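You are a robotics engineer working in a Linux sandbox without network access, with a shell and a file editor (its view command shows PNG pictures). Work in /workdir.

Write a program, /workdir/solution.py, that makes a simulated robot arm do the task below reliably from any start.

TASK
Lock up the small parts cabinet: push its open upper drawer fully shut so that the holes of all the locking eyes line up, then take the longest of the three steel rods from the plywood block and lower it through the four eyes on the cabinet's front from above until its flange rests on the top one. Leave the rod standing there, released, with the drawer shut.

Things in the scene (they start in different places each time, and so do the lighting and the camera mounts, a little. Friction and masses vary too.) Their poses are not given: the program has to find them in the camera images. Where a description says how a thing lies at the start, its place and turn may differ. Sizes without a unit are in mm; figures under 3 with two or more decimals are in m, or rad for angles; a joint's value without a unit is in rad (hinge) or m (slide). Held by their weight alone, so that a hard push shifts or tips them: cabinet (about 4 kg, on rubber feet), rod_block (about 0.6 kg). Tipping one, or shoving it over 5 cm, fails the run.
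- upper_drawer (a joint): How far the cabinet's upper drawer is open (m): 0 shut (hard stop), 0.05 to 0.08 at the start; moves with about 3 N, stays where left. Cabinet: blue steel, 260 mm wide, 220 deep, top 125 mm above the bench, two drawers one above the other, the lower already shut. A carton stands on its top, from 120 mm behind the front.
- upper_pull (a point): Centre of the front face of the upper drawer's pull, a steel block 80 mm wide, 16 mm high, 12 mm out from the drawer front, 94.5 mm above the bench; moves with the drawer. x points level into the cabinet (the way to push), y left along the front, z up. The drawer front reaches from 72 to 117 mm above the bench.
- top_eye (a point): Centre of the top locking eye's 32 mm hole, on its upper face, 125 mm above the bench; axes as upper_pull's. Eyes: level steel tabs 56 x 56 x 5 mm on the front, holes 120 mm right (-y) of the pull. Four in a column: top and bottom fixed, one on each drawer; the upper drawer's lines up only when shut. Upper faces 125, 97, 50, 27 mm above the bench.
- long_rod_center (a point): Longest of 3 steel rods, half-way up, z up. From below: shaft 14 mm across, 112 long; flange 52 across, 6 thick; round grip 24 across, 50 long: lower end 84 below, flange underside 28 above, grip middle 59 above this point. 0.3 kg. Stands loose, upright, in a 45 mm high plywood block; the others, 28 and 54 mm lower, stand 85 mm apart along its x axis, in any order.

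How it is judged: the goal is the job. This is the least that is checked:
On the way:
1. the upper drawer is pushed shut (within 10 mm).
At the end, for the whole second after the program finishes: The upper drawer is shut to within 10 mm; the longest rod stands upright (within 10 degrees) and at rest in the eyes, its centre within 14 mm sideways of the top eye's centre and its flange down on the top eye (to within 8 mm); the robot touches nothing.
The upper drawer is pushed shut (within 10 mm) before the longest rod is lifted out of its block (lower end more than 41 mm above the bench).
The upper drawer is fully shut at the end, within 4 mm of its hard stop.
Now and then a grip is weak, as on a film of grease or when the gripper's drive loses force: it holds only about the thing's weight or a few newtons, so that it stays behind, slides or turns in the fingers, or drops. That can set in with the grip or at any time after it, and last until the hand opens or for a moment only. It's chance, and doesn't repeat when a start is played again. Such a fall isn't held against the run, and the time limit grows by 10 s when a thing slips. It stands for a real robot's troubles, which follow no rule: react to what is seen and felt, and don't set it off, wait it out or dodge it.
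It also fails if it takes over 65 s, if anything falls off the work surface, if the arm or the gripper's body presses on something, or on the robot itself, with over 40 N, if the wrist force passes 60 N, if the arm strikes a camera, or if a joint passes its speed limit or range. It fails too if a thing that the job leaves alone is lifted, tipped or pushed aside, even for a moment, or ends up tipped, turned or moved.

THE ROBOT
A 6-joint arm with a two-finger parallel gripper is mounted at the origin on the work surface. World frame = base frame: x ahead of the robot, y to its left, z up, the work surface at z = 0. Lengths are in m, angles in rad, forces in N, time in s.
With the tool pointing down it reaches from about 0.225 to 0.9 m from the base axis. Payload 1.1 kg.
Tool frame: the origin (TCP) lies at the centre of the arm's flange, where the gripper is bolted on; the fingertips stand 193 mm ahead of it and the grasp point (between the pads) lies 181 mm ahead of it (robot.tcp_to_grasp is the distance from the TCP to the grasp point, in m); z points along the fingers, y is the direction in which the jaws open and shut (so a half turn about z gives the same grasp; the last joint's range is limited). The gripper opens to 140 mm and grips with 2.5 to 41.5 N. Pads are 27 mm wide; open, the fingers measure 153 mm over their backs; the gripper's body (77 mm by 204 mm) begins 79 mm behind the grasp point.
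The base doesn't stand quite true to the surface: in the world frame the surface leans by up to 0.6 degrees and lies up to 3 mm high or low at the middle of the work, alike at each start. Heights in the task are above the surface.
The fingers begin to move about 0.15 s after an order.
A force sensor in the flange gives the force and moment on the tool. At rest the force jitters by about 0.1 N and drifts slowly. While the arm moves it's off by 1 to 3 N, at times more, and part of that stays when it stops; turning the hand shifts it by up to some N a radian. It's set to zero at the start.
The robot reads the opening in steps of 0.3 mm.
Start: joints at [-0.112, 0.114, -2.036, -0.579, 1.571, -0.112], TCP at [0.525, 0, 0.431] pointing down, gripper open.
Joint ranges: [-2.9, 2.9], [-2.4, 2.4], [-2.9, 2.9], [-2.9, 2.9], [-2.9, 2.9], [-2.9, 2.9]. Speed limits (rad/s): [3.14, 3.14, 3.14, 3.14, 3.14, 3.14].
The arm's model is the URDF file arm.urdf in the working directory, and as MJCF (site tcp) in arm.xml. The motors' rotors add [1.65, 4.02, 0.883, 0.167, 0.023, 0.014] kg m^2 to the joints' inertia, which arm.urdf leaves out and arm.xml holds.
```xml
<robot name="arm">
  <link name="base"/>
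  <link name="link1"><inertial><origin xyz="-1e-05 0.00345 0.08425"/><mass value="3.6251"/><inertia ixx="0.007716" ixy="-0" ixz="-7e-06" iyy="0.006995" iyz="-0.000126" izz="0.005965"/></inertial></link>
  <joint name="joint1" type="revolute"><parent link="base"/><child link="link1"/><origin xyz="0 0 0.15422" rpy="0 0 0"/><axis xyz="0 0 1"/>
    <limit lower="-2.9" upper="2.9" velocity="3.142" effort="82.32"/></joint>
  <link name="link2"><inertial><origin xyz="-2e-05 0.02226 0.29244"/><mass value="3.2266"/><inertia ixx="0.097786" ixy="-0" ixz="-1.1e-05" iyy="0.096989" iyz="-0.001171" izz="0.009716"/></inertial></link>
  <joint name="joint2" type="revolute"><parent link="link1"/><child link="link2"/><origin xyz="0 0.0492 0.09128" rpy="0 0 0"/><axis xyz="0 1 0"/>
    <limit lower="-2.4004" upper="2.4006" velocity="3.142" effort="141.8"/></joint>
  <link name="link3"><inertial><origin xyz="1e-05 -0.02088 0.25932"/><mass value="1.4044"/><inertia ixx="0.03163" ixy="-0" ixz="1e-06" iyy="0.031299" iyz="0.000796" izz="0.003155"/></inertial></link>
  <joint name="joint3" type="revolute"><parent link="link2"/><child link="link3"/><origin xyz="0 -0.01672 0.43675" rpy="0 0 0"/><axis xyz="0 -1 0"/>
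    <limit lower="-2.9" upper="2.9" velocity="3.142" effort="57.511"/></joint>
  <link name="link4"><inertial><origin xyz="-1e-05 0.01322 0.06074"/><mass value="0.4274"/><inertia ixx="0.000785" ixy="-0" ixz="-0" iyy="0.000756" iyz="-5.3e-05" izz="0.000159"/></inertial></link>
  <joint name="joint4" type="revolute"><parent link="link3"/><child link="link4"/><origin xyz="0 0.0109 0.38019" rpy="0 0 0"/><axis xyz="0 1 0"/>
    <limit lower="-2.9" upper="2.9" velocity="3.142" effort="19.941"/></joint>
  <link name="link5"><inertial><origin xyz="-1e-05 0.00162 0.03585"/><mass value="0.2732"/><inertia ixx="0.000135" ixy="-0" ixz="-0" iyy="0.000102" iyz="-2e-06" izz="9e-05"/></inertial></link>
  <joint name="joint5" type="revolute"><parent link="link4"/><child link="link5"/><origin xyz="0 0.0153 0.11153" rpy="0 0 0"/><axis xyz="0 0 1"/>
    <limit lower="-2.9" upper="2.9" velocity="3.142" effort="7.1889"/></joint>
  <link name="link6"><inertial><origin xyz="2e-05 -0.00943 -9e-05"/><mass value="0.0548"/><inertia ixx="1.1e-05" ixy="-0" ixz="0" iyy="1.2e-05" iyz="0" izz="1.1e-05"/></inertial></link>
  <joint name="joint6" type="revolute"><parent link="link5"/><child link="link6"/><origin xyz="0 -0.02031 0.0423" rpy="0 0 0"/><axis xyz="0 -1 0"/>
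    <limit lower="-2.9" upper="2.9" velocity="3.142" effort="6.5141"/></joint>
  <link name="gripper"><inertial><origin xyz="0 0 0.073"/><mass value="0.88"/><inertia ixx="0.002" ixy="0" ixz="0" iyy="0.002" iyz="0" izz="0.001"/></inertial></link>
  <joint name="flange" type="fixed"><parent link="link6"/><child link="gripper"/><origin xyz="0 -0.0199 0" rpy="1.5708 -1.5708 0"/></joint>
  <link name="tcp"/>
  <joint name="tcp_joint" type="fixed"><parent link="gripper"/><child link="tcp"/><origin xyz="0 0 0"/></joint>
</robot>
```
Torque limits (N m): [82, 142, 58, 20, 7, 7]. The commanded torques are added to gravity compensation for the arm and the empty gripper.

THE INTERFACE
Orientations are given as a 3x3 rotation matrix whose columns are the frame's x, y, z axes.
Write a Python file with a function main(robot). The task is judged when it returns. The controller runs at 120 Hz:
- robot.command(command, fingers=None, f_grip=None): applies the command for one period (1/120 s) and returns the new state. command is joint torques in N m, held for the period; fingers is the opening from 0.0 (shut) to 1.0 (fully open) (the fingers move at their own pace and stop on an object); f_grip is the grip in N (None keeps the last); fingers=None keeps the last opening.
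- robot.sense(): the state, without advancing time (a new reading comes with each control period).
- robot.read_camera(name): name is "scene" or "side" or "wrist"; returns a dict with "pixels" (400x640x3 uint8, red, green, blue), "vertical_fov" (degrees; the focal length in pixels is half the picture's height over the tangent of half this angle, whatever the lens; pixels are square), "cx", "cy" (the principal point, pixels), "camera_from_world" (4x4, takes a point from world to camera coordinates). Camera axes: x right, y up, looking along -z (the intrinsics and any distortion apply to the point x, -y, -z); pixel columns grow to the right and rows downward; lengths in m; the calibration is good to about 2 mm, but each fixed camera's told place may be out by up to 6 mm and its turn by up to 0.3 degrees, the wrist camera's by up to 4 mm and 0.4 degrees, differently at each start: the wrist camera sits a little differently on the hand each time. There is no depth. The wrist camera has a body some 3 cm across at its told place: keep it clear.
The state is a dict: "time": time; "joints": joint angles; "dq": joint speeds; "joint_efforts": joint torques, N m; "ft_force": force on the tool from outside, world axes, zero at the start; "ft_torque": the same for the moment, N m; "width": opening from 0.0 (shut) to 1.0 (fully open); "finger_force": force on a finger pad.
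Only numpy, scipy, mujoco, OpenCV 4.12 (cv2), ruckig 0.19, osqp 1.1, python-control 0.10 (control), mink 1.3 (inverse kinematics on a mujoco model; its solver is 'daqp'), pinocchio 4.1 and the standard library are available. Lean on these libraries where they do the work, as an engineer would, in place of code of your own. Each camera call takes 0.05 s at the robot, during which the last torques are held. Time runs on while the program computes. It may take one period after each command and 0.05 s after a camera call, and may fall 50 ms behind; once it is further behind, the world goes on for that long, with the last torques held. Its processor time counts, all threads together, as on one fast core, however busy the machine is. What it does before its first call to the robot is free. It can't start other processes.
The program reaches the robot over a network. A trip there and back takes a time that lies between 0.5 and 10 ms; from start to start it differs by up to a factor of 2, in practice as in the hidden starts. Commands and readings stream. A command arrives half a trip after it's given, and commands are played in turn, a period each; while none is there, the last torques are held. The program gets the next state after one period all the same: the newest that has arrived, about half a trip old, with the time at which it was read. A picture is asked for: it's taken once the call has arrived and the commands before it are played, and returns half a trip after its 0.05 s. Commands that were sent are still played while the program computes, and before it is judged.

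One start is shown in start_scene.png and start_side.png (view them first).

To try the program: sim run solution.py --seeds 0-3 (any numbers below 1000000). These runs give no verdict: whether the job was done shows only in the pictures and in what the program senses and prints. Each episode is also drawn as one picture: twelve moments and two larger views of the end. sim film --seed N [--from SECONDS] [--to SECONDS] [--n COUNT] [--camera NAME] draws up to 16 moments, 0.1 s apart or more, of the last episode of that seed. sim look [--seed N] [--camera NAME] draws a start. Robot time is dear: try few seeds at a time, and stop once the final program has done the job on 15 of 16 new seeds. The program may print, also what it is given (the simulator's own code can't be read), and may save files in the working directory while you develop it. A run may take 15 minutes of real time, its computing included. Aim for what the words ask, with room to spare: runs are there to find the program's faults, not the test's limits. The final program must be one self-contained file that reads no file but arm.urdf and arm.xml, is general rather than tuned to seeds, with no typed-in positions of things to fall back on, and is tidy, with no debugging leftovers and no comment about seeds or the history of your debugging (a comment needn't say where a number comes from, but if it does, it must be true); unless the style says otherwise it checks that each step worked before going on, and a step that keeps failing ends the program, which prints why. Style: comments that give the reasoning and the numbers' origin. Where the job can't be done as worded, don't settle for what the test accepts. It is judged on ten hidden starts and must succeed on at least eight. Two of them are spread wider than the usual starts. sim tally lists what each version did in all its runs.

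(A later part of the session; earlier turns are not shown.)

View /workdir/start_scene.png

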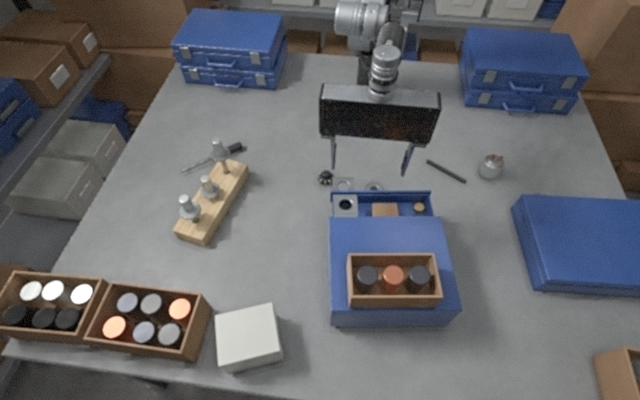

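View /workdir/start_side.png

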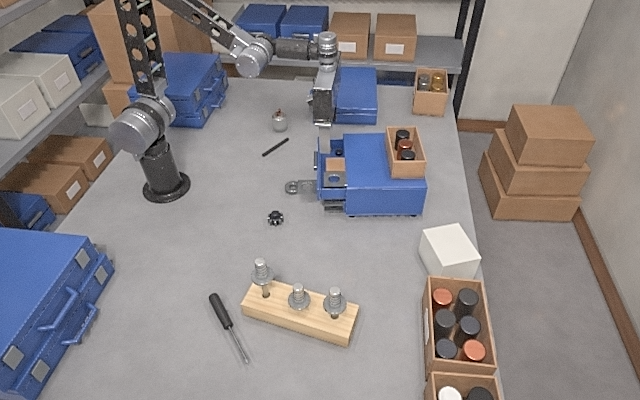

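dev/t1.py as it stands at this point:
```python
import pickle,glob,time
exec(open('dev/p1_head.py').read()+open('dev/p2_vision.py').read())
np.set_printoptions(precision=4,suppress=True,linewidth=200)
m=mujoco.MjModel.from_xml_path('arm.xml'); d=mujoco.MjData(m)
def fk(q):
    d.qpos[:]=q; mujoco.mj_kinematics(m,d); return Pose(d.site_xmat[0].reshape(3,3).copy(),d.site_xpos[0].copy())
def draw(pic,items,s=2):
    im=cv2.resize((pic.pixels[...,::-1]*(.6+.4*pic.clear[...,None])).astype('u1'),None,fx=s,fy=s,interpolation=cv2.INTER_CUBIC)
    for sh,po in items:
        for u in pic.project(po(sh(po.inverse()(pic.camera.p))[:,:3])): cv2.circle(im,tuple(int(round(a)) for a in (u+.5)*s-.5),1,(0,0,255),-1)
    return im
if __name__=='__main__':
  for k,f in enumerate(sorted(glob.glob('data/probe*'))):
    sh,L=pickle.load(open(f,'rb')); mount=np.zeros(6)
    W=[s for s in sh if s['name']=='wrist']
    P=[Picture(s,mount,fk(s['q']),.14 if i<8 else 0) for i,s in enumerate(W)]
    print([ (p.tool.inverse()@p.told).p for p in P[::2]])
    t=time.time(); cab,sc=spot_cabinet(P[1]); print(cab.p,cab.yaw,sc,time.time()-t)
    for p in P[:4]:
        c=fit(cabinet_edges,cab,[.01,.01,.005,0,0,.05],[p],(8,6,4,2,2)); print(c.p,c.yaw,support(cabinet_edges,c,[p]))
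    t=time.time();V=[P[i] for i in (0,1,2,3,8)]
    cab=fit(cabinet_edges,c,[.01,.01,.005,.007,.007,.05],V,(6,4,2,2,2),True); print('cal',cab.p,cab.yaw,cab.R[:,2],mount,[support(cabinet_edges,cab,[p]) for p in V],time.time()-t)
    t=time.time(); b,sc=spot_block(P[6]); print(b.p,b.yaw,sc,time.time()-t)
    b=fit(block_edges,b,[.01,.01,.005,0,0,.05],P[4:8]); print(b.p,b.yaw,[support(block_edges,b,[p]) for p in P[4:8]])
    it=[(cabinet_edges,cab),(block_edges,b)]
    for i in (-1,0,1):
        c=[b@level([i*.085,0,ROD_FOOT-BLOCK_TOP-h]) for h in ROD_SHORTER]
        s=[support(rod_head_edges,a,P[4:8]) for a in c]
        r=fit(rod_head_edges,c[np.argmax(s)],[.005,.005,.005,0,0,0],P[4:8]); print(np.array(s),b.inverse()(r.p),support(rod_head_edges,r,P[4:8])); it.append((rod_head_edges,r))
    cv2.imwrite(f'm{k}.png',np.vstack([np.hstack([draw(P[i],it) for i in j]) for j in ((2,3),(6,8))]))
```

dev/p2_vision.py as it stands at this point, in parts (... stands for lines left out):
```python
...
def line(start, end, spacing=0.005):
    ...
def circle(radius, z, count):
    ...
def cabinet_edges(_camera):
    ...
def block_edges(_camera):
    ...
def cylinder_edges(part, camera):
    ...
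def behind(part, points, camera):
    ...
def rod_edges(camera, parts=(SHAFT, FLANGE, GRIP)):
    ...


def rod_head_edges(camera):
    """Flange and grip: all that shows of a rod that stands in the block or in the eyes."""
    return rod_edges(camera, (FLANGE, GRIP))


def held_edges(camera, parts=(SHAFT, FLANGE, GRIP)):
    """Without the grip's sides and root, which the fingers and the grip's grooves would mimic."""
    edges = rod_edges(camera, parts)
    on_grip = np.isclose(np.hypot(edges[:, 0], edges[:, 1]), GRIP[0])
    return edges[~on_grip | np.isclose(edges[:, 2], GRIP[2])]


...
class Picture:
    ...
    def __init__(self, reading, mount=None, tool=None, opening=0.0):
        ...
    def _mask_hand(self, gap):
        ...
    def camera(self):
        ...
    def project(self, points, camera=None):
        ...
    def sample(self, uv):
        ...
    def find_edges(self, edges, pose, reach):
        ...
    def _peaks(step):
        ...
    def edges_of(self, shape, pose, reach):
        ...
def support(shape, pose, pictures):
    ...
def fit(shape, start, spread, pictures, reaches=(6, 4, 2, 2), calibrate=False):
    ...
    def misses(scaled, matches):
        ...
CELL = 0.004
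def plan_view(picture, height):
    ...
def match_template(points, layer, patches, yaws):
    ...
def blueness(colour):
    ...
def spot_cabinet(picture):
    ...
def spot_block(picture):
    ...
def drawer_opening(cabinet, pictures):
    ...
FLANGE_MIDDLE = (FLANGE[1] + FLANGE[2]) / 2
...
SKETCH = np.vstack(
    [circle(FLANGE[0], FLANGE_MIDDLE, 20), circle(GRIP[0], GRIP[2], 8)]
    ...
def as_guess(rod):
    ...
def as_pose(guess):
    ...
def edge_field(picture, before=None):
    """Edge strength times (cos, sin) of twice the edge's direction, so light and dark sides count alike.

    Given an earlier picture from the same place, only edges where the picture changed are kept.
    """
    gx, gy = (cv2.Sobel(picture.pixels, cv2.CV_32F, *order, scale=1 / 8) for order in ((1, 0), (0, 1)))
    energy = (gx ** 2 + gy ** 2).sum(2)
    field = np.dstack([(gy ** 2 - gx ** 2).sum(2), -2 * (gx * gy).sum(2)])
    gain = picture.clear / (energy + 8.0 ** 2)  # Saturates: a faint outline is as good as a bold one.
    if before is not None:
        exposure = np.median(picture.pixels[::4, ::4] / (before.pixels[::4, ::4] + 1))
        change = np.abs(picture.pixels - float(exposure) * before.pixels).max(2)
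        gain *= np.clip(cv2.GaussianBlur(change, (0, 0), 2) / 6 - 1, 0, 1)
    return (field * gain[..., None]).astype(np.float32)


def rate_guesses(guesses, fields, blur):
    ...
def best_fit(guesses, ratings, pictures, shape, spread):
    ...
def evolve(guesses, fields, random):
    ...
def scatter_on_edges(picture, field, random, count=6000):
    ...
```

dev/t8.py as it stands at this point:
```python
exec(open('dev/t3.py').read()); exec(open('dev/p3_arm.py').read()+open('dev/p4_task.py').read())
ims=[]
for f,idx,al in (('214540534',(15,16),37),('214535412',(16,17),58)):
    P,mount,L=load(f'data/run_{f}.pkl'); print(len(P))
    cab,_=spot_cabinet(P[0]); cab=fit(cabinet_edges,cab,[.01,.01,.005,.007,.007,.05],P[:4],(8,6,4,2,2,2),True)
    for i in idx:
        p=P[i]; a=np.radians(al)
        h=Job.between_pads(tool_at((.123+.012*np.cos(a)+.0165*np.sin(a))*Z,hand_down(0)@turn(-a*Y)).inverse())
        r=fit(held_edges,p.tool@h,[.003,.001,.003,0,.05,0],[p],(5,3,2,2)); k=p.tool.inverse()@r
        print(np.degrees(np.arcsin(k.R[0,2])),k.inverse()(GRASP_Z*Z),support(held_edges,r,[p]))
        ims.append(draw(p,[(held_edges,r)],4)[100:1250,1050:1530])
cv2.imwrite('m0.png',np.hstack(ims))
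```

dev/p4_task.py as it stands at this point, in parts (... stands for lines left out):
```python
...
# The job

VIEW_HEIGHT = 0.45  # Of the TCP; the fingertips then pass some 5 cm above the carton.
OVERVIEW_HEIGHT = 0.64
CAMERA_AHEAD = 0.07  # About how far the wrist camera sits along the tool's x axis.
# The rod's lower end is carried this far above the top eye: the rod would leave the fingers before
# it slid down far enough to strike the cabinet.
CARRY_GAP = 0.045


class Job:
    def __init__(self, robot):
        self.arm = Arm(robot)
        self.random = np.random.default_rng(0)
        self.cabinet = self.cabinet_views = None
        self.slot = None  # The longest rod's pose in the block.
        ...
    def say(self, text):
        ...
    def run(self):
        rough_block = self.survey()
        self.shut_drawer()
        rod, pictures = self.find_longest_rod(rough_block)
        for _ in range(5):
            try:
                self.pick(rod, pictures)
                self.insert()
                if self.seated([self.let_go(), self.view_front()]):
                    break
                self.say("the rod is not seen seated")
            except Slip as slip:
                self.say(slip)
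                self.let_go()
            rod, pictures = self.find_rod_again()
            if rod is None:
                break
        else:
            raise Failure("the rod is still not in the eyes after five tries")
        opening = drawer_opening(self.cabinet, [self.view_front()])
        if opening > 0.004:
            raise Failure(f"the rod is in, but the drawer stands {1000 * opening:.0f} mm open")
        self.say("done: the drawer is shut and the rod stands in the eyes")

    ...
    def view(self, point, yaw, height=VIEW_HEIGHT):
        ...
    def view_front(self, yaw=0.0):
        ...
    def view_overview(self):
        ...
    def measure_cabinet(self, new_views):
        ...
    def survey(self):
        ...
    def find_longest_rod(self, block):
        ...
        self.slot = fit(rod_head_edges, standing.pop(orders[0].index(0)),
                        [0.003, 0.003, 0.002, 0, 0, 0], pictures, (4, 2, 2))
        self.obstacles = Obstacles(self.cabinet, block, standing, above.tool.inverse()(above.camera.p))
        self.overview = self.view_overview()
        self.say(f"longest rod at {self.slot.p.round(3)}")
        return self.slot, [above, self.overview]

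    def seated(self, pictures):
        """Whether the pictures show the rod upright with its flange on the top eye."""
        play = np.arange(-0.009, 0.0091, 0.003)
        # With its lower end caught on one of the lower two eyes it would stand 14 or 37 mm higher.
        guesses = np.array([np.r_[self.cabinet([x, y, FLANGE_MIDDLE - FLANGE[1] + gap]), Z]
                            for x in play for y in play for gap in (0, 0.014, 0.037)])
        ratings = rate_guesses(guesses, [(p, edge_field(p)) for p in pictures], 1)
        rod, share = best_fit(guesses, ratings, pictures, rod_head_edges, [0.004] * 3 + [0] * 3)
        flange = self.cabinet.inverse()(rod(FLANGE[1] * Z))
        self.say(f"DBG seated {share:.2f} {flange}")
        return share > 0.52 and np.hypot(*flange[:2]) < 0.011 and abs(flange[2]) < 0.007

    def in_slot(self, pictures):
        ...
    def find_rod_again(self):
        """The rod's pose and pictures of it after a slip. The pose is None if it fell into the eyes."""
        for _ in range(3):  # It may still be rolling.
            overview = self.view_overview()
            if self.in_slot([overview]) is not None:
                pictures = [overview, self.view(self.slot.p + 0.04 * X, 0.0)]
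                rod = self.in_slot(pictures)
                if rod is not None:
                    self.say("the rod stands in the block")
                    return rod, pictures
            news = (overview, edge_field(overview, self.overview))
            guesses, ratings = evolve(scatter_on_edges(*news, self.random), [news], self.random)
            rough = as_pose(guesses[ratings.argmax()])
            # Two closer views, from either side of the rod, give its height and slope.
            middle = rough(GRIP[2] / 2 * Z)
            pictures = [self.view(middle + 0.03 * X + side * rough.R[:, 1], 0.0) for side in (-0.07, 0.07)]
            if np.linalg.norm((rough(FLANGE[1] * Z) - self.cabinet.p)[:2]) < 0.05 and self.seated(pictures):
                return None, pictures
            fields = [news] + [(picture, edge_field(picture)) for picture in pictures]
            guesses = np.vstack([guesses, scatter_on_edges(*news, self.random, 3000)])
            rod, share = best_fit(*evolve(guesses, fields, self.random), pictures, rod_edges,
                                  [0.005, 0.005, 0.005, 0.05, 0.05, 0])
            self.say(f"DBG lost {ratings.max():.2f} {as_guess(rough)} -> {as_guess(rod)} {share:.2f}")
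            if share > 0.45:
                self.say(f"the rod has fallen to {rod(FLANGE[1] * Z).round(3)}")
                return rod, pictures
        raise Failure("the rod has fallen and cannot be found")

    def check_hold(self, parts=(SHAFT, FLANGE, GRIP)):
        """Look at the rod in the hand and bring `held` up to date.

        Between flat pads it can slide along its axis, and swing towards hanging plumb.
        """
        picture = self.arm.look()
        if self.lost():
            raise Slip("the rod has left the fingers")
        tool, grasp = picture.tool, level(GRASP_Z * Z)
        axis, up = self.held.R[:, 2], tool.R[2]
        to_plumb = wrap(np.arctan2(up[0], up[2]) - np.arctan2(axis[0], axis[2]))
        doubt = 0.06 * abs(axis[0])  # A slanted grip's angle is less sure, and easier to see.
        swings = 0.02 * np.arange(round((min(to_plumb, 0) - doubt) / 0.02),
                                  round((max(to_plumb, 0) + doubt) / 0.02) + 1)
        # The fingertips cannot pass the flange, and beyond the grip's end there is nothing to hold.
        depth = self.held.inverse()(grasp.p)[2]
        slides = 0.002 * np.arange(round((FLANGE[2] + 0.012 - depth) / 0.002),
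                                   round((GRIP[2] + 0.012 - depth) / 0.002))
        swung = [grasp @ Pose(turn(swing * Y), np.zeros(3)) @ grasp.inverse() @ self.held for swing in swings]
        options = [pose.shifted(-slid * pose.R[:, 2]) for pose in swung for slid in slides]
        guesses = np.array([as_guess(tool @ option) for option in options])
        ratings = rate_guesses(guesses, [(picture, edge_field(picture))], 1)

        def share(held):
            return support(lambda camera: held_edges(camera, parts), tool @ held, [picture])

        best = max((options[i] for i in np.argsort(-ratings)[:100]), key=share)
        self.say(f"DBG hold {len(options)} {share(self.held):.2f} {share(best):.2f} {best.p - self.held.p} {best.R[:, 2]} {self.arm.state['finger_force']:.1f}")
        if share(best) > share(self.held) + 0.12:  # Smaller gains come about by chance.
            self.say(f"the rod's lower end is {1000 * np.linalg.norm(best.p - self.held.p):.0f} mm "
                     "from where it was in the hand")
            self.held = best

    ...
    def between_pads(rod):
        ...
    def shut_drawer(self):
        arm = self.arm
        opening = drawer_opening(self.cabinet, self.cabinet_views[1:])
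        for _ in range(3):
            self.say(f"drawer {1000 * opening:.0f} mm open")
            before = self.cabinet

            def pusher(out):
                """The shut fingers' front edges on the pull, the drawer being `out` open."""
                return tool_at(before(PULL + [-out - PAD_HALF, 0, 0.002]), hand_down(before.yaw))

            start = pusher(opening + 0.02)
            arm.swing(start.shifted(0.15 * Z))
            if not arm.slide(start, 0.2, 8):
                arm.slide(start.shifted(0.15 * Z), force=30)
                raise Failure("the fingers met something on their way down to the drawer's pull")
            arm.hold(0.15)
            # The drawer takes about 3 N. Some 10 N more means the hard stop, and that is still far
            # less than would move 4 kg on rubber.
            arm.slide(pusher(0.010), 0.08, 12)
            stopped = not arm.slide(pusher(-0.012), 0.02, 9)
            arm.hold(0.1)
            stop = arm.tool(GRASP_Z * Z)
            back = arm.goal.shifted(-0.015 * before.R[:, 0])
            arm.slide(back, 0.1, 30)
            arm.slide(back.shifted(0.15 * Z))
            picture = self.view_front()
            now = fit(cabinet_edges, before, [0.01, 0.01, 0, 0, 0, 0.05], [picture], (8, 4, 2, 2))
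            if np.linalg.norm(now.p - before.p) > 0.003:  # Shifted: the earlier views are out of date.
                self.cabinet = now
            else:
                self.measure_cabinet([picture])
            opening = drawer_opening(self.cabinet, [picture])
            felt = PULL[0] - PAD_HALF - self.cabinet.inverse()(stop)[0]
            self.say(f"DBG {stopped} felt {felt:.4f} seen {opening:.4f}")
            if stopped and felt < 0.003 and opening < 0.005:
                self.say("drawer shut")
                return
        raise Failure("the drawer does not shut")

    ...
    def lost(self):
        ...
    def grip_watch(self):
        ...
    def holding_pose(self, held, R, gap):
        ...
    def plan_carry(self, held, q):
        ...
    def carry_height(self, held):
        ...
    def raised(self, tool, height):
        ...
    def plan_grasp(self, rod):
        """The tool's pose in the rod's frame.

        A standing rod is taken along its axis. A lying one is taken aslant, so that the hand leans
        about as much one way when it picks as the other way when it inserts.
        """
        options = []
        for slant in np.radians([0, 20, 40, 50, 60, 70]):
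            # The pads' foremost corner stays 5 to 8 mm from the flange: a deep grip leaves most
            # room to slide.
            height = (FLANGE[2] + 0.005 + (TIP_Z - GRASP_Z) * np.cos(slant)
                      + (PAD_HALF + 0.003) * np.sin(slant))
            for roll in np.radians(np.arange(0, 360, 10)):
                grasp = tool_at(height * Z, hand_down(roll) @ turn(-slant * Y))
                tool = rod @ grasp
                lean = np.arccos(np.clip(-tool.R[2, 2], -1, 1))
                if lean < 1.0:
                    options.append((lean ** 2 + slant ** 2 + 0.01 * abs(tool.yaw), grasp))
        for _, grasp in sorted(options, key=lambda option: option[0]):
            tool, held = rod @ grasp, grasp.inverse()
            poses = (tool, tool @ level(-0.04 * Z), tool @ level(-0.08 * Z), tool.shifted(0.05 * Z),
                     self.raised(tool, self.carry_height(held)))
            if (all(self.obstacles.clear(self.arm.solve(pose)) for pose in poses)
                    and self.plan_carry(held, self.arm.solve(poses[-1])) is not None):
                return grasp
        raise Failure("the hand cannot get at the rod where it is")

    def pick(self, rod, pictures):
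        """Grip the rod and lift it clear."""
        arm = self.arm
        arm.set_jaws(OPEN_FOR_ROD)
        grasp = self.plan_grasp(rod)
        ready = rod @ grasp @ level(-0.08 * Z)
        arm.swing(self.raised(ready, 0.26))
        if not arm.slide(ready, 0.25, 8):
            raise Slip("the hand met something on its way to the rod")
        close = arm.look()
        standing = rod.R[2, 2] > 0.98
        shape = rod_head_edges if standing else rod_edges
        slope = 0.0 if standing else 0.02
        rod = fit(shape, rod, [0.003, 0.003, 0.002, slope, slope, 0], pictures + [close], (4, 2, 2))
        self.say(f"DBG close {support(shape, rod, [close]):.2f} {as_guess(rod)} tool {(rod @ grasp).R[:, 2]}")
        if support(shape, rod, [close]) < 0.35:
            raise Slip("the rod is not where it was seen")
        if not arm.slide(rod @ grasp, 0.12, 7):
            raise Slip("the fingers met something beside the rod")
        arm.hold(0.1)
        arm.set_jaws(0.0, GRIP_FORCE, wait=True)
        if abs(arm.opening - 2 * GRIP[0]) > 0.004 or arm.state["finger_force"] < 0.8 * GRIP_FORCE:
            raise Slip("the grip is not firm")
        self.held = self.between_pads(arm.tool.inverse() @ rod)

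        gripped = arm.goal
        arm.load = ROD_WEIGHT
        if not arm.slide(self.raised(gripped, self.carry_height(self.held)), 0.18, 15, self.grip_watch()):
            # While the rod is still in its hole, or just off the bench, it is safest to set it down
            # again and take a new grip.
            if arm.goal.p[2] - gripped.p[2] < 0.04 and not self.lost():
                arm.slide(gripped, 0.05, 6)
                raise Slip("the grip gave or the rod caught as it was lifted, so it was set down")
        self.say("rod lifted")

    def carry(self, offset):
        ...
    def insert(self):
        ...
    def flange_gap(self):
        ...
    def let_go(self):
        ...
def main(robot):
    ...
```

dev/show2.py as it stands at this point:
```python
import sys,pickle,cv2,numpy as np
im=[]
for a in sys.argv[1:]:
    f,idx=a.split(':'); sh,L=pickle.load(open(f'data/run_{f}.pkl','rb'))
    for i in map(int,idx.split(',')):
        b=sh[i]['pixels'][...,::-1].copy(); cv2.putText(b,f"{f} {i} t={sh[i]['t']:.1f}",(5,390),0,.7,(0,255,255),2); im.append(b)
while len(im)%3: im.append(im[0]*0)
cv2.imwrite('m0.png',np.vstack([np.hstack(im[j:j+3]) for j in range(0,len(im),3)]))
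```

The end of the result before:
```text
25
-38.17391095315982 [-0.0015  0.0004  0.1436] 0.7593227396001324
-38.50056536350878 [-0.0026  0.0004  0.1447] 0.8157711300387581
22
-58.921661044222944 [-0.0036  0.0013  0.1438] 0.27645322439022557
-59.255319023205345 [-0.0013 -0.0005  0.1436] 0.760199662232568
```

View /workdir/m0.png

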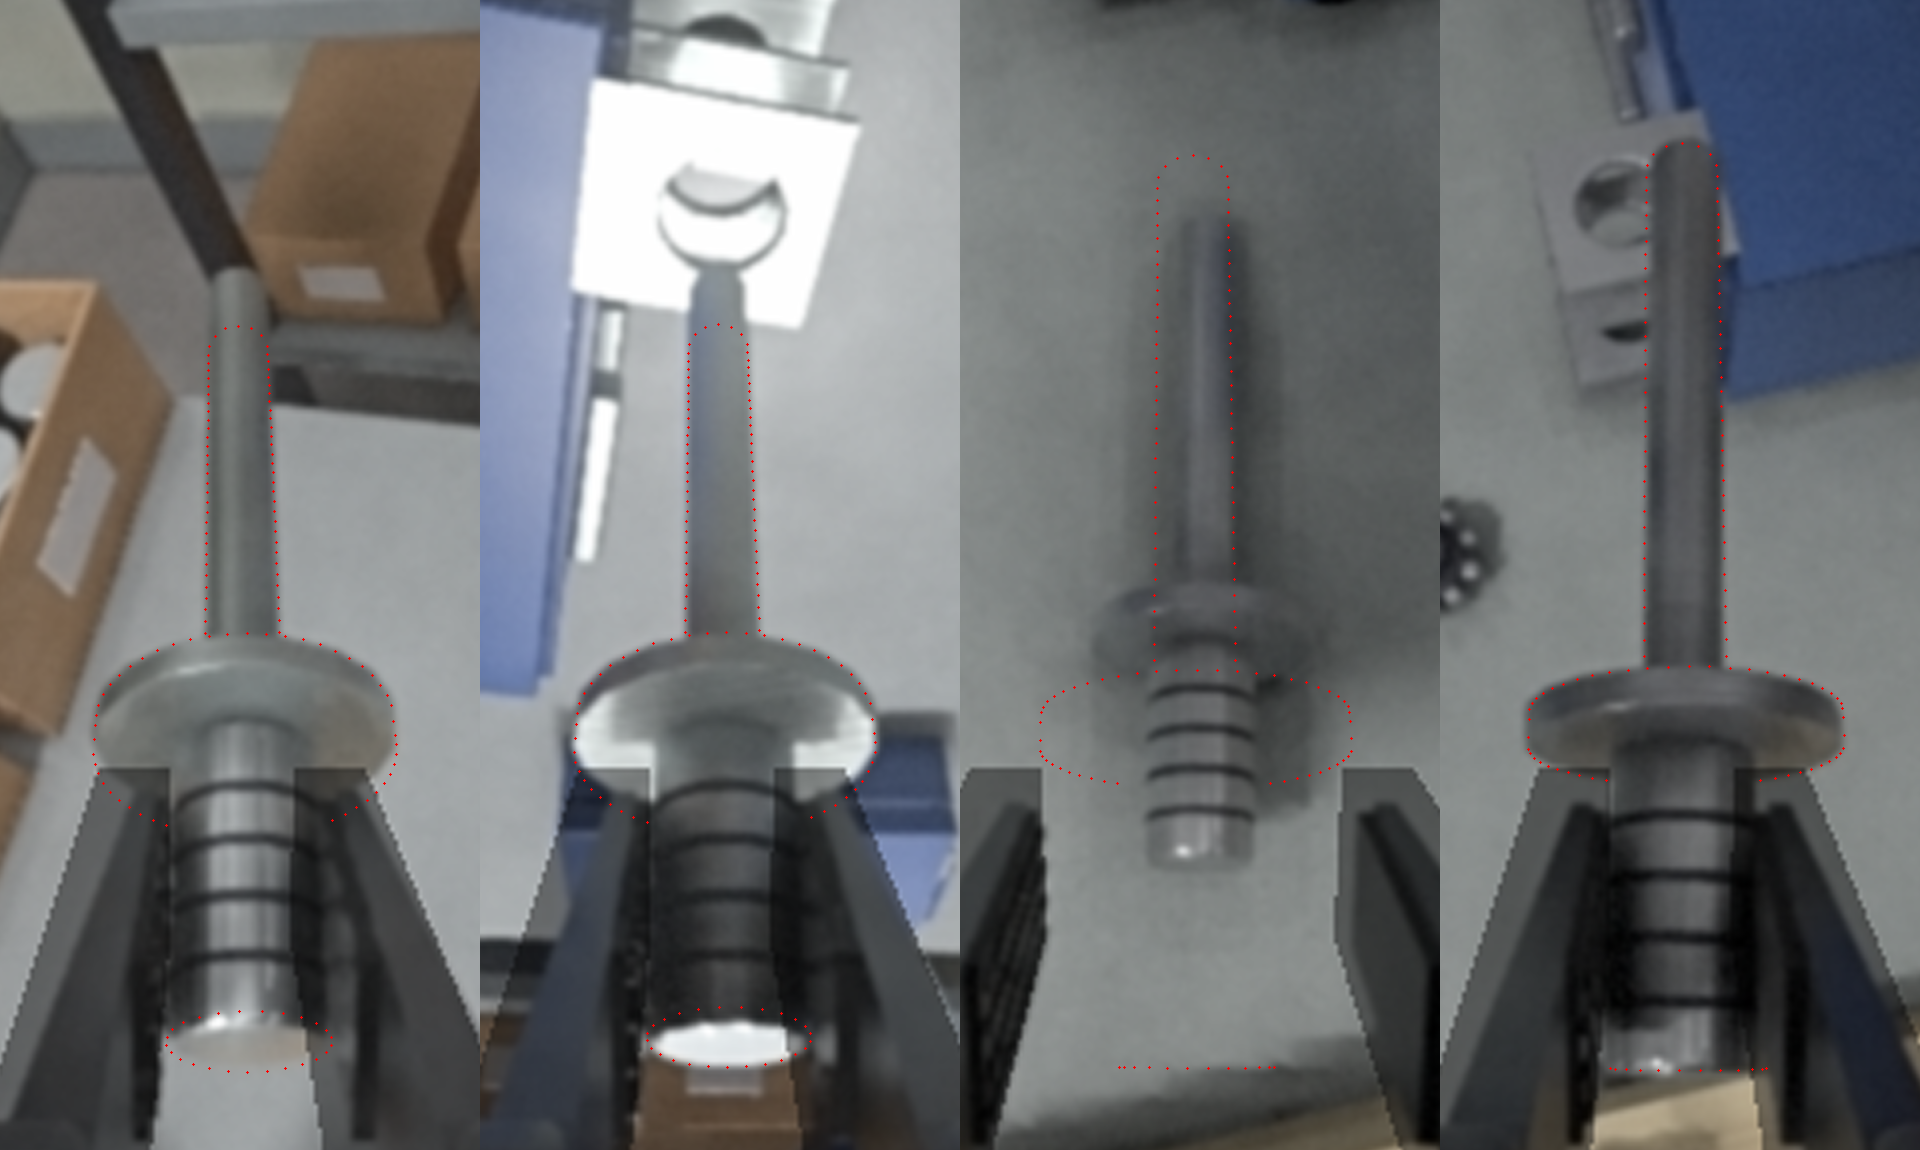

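```bash
cd /workdir; python - <<'E'
s=open('dev/p2_vision.py').read()
a=s.index('def held_edges'); b=s.index('# -----',a)
s=s[:a]+'''def held_edges(camera, parts):
    """The edges that move when the rod slides or swings between the pads.

    The fingers and the grip's grooves would mimic the sides and the grip's root, so these are left
    out. The shaft's end counts threefold: it is small, yet says most about the swing.
    """
    edges = rod_edges(camera, parts)
    flange = np.isclose(np.hypot(edges[:, 0], edges[:, 1]), FLANGE[0])
    return np.repeat(edges, flange + np.isclose(edges[:, 2], GRIP[2]) + 3 * np.isclose(edges[:, 2], 0), 0)


'''.replace("flange + np.isclose(edges[:, 2], GRIP[2]) +","(flange | np.isclose(edges[:, 2], GRIP[2])) +")+s[b:]
s=s.replace('''        change = np.abs(picture.pixels - float(exposure) * before.pixels).max(2)
        gain *= np.clip(cv2.GaussianBlur(change, (0, 0), 2) / 6 - 1, 0, 1)
''','''        # The arm returns to within about a pixel, so a colour found that near is no change.
        old, near = float(exposure) * before.pixels, np.ones((3, 3), np.uint8)
        change = np.maximum(picture.pixels - cv2.dilate(old, near), cv2.erode(old, near) - picture.pixels)
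        change = np.maximum(change.max(2), 0) * before.clear
        gain *= np.clip(cv2.GaussianBlur(change, (0, 0), 2.5) / 3 - 1, 0, 1)
''')
open('dev/p2_vision.py','w').write(s)

s=open('dev/p4_task.py').read()
a=s.index('        for _ in range(5):'); b=s.index('        opening = drawer_opening(self.cabinet, [self.view_front()])')
s=s[:a]+'''        for _ in range(5):
            try:
                self.pick(rod, pictures)
                self.insert()
            except Slip as slip:
                self.say(slip)
            at_eyes = np.hypot(*(self.arm.tool(GRASP_Z * Z) - self.cabinet.p)[:2]) < 0.08
            pictures = [self.let_go()]
            rod = None
            if at_eyes:
                pictures.append(self.view_front())
                rod = self.in_eyes(pictures)
            if rod is None:
                rod, pictures = self.find_rod_again()
            flange = self.cabinet.inverse()(rod(FLANGE[1] * Z))
            if np.hypot(*flange[:2]) < 0.012 and abs(flange[2]) < 0.007 and rod.R[2, 2] > 0.98:
                break
        else:
            raise Failure("the rod is still not in the eyes after five tries")
'''+s[b:]
s=s.replace("        if opening > 0.004:\n","        if opening > SEEN_SHUT:\n").replace("felt < 0.003 and opening < 0.005","felt < 0.003 and opening < SEEN_SHUT")
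s=s.replace("CARRY_GAP = 0.045\n","CARRY_GAP = 0.045\nSEEN_SHUT = 0.006  # Blur makes the shut drawer look up to 4 mm open; the fingers feel it better.\n")
s=s.replace('''    def seated(self, pictures):
        """Whether the pictures show the rod upright with its flange on the top eye."""''','''    def in_eyes(self, pictures):
        """The rod's pose if it stands in the eyes; else None."""''')
s=s.replace("        return share > 0.52 and np.hypot(*flange[:2]) < 0.011 and abs(flange[2]) < 0.007","        return rod if share > 0.54 else None  # The empty eyes' rims pass for up to half a rod.")
s=s.replace('''        """The rod's pose and pictures of it after a slip. The pose is None if it fell into the eyes."""
''','''        """The rod's pose after a slip, and the pictures that show it."""
        self.arm.set_jaws(0.0)  # As in the overview that the new one is compared with.
''')
s=s.replace('''            if np.linalg.norm((rough(FLANGE[1] * Z) - self.cabinet.p)[:2]) < 0.05 and self.seated(pictures):
                return None, pictures
''','''            if np.hypot(*(middle - self.cabinet.p)[:2]) < 0.08:
                rod = self.in_eyes(pictures)
                if rod is not None:
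                    return rod, pictures
''')
s=s.replace('''                return rod, pictures
        raise Failure("the rod has fallen and cannot be found")
''','''                return self.resting(rod), pictures
        raise Failure("the rod has fallen and cannot be found")

    def resting(self, rod):
        """Put a lying rod's lower end and flange on the bench if they are seen that near to it.

        That gives its slope better than pictures from above do.
        """
        if rod.R[2, 2] > 0.7:
            return rod
        bench = (self.cabinet.p[2] - CABINET_TOP + self.slot.p[2] - ROD_FOOT) / 2
        end, flange = rod.p.copy(), rod(FLANGE_MIDDLE * Z)
        for point, radius, doubt in ((end, SHAFT[0], 0.010), (flange, FLANGE[0], 0.005)):
            if point[2] < bench + radius + doubt:
                point[2] = bench + radius
        return as_pose(np.r_[flange, unit(flange - end)])
''')
s=s.replace('''        rod = fit(shape, rod, [0.003, 0.003, 0.002, slope, slope, 0], pictures + [close], (4, 2, 2))
''','''        rod = fit(shape, rod, [0.003, 0.003, 0.002, slope, slope, 0], pictures + [close], (4, 2, 2))
''').replace('''            raise Slip("the rod is not where it was seen")
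''','''            raise Slip("the rod is not where it was seen")
        rod = self.resting(rod)
''')
s=s.replace("doubt = 0.06 * abs(axis[0])","doubt = 0.15 * abs(axis[0]) if abs(axis[0]) > 0.2 else 0.0").replace("  # A slanted grip's angle is less sure, and easier to see.\n","\n").replace("        doubt = 0.15 *","        # A slanted grip's angle is less sure than a straight one's, and easier to see.\n        doubt = 0.15 *").replace("0.15 * abs(axis[0]) if","0.12 if")
s=s.replace('''        if share(best) > share(self.held) + 0.12:  # Smaller gains come about by chance.
            self.say(f"the rod's lower end is {1000 * np.linalg.norm(best.p - self.held.p):.0f} mm "
                     "from where it was in the hand")
''','''        shift = self.held.inverse()(best.p)
        # Smaller gains come about by chance, and smaller shifts from the camera's own errors.
        if share(best) > share(self.held) + 0.1 and (abs(shift[0]) > 0.002 or abs(shift[2]) > 0.007):
            self.say(f"the rod's lower end has shifted {1000 * np.linalg.norm(shift):.0f} mm in the hand")
''')
s=s.replace("[0, 20, 40, 50, 60, 70]","[0, 20, 40, 50, 60, 70, 80, 90]")
s=s.replace('''0.01 * abs(tool.yaw), grasp))
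''','''0.01 * abs(tool.yaw), grasp))
                    if slant > 0.8:  # With the fingertips only, for a rod that leans on something.
                        options.append((options[-1][0] + 0.5, grasp @ level(-0.007 * Z)))
''')
s=s.replace('''so it was set down")
        self.say("rod lifted")
''','''so it was set down")
''').replace('''        self.held = self.between_pads(arm.tool.inverse() @ rod)
''','''        self.held = self.between_pads(arm.tool.inverse() @ rod)
        self.say("rod gripped")
''')
open('dev/p4_task.py','w').write(s)
E
cat > dev/t9.py <<'E'
exec(open('dev/t3.py').read()); exec(open('dev/p3_arm.py').read()+open('dev/p4_task.py').read())
class Rb:
    def sense(s): return dict(time=0,finger_force=0,width=.17,ft_force=np.zeros(3),joints=np.array([-0.112, 0.114, -2.036, -0.579, 1.571, -0.112]))
def setup(f):
    P,mount,L=load(f'data/run_{f}.pkl'); j=Job(Rb())
    cab,_=spot_cabinet(P[0]); j.cabinet_views=[p for p in P[:6] if p.tool is not None][:4]; j.cabinet=fit(cabinet_edges,cab,[.01,.01,.005,.007,.007,.05],j.cabinet_views,(8,6,4,2,2,2),True)
    return j,P
def feed(j,P,idx):
    it=iter(idx); j.view=lambda *a:P[next(it)]
if len(sys.argv)<2:
  ims=[]
  for f,i in (('214517367',-3),('214528974',11),('214540534',11),('214535412',10)):
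    j,P=setup(f); feed(j,P,[4,5]); j.find_longest_rod(level([0,0,0])); feed(j,P,[i,i+1,i+2]*3); t=time.time()
    ims.append((255*np.linalg.norm(edge_field(P[i],P[5]),axis=2)).astype('u1'))
    try:
        rod,_=j.find_rod_again(); print(as_guess(rod),time.time()-t); t=time.time(); g=j.plan_grasp(rod); print((rod@g).R[:,2],g.R[:,2],g(GRASP_Z*Z),time.time()-t)
    except Failure as e: print(e)
  cv2.imwrite('m0.png',np.vstack([np.hstack(ims[:2]),np.hstack(ims[2:])]))
  for f,idx,al in (('214540534',(15,16,18),40),('214535412',(17,18),60),('214148414',(9,10),0),('214155965',(9,10),0),('214121464',(9,10),0),('214121831',(9,10),0),('214122126',(9,10),0),('214152917',(9,10),0),('214147188',(9,10),0)):
    j,P=setup(f); a=np.radians(al); print(f)
    for i in idx:
        j.held=Job.between_pads(tool_at((.123+.012*np.cos(a)+.0165*np.sin(a))*Z,hand_down(0)@turn(-a*Y)).inverse())
        j.arm.look=lambda:P[i]; j.check_hold()
E
python dev/t9.py
```

View /workdir/m0.png

```text
  0.0 s: longest rod at [ 0.533 -0.316  0.003]
  0.0 s: DBG in_slot 0.16 [-0.      0.0001  0.0001] [-0.0168  0.1214  0.9925]
  0.0 s: DBG lost 0.37 [ 0.5247 -0.2021  0.02    0.0255 -0.0807  0.9964] -> [ 0.5217 -0.2278  0.0375 -0.037  -0.9483  0.3153] 0.57
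  0.0 s: the rod has fallen to [ 0.522 -0.225  0.037]
[ 0.5217 -0.2278  0.0375 -0.0376 -0.9627  0.2678] 0.4885430335998535
the hand cannot get at the rod where it is
  0.0 s: longest rod at [ 0.527 -0.198  0.002]
  0.0 s: DBG in_slot 0.27 [ 0.0001 -0.     -0.    ] [0.0697 0.1172 0.9907]
  0.0 s: DBG lost 0.39 [ 0.3851  0.5699  0.0255  0.1312 -0.854   0.5035] -> [ 0.3847  0.5655  0.0334  0.1911 -0.5668  0.8014] 0.37
  0.0 s: DBG in_slot 0.27 [ 0.0001 -0.     -0.    ] [0.0697 0.1172 0.9907]
  0.0 s: DBG lost 0.40 [ 0.3983  0.5154  0.0781 -0.1745  0.8162 -0.5508] -> [ 0.3842  0.5633  0.0354  0.1811 -0.5315  0.8275] 0.38
  0.0 s: DBG in_slot 0.27 [ 0.0001 -0.     -0.    ] [0.0697 0.1172 0.9907]
  0.0 s: DBG lost 0.40 [ 0.3884  0.5599  0.0403 -0.177   0.8164 -0.5497] -> [ 0.3857  0.5552  0.0353  0.1839 -0.5982  0.7799] 0.37
the rod has fallen and cannot be found
  0.0 s: longest rod at [ 0.495 -0.339  0.003]
  0.0 s: DBG in_slot 0.26 [-0.      0.     -0.0001] [-0.0227  0.0581  0.9981]
  0.0 s: DBG lost 0.30 [ 0.5034 -0.3574  0.1314 -0.1022  0.3246  0.9403] -> [ 0.5544 -0.4979  0.0241 -0.4188  0.8847  0.205 ] 0.59
  0.0 s: the rod has fallen to [ 0.556 -0.501  0.023]
[ 0.5544 -0.4979  0.026  -0.4219  0.8912  0.1664] 0.46392130851745605
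[ 0.3377 -0.4025 -0.8509] [ 0.7544 -0.133  -0.6428] [0.     0.     0.1434] 0.017289400100708008
  0.0 s: longest rod at [ 0.425 -0.416  0.003]
  0.0 s: DBG in_slot 0.14 [-0.     -0.0001  0.0002] [0.0253 0.1119 0.9934]
  0.0 s: DBG lost 0.45 [ 0.4597 -0.2609  0.0235 -0.3661 -0.9293  0.0494] -> [ 0.4576 -0.2633  0.0209 -0.3515 -0.9235  0.1536] 0.44
  0.0 s: DBG in_slot 0.14 [-0.     -0.0001  0.0002] [0.0253 0.1119 0.9934]
  0.0 s: DBG lost 0.45 [ 0.4605 -0.262   0.02   -0.3454 -0.9368  0.0554] -> [ 0.4579 -0.2637  0.0207 -0.343  -0.9344  0.0956] 0.47
  0.0 s: the rod has fallen to [ 0.459 -0.261  0.02 ]
[ 0.4579 -0.2637  0.0244 -0.34   -0.9261  0.1637] 0.9332685470581055
[ 0.1211  0.3299 -0.9362] [ 0.866 -0.    -0.5  ] [0.     0.     0.1433] 0.017893075942993164
214540534
  0.0 s: DBG hold 1950 0.46 0.48 [ 0.0084  0.     -0.0077] [-0.7019  0.     -0.7122] 0.0
  0.0 s: DBG hold 325 0.49 0.56 [ 0.0064  0.     -0.0057] [-0.6876  0.     -0.7261] 0.0
  0.0 s: DBG hold 325 0.48 0.54 [ 0.0064  0.     -0.0057] [-0.6876  0.     -0.7261] 0.0
214535412
  0.0 s: DBG hold 2075 0.72 0.53 [-0.0061  0.      0.0097] [-0.8233  0.     -0.5676] 0.0
  0.0 s: DBG hold 325 0.68 0.68 [0. 0. 0.] [-0.866  0.    -0.5  ] 0.0
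214148414
  0.0 s: DBG hold 26 0.56 0.68 [0.    0.    0.006] [ 0.  0. -1.] 0.0
  0.0 s: DBG hold 26 0.63 0.63 [0. 0. 0.] [ 0.  0. -1.] 0.0
214155965
  0.0 s: DBG hold 26 0.37 0.65 [0.    0.    0.028] [ 0.  0. -1.] 0.0
  0.0 s: the rod's lower end has shifted 28 mm in the hand
  0.0 s: DBG hold 26 0.42 0.58 [0.    0.    0.028] [ 0.  0. -1.] 0.0
  0.0 s: the rod's lower end has shifted 28 mm in the hand
214121464
  0.0 s: DBG hold 26 0.50 0.65 [ 0.     0.    -0.006] [ 0.  0. -1.] 0.0
  0.0 s: DBG hold 26 0.55 0.58 [ 0.     0.    -0.004] [ 0.  0. -1.] 0.0
214121831
  0.0 s: DBG hold 26 0.52 0.63 [ 0.     0.    -0.004] [ 0.  0. -1.] 0.0
  0.0 s: DBG hold 26 0.57 0.63 [ 0.     0.    -0.006] [ 0.  0. -1.] 0.0
214122126
  0.0 s: DBG hold 26 0.57 0.67 [ 0.     0.    -0.004] [ 0.  0. -1.] 0.0
  0.0 s: DBG hold 26 0.73 0.73 [0. 0. 0.] [ 0.  0. -1.] 0.0
214152917
  0.0 s: DBG hold 26 0.42 0.61 [ 0.     0.    -0.006] [ 0.  0. -1.] 0.0
  0.0 s: DBG hold 26 0.56 0.56 [0. 0. 0.] [ 0.  0. -1.] 0.0
214147188
  0.0 s: DBG hold 26 0.68 0.69 [ 0.     0.    -0.004] [ 0.  0. -1.] 0.0
  0.0 s: DBG hold 26 0.71 0.71 [0. 0. 0.] [ 0.  0. -1.] 0.0
```

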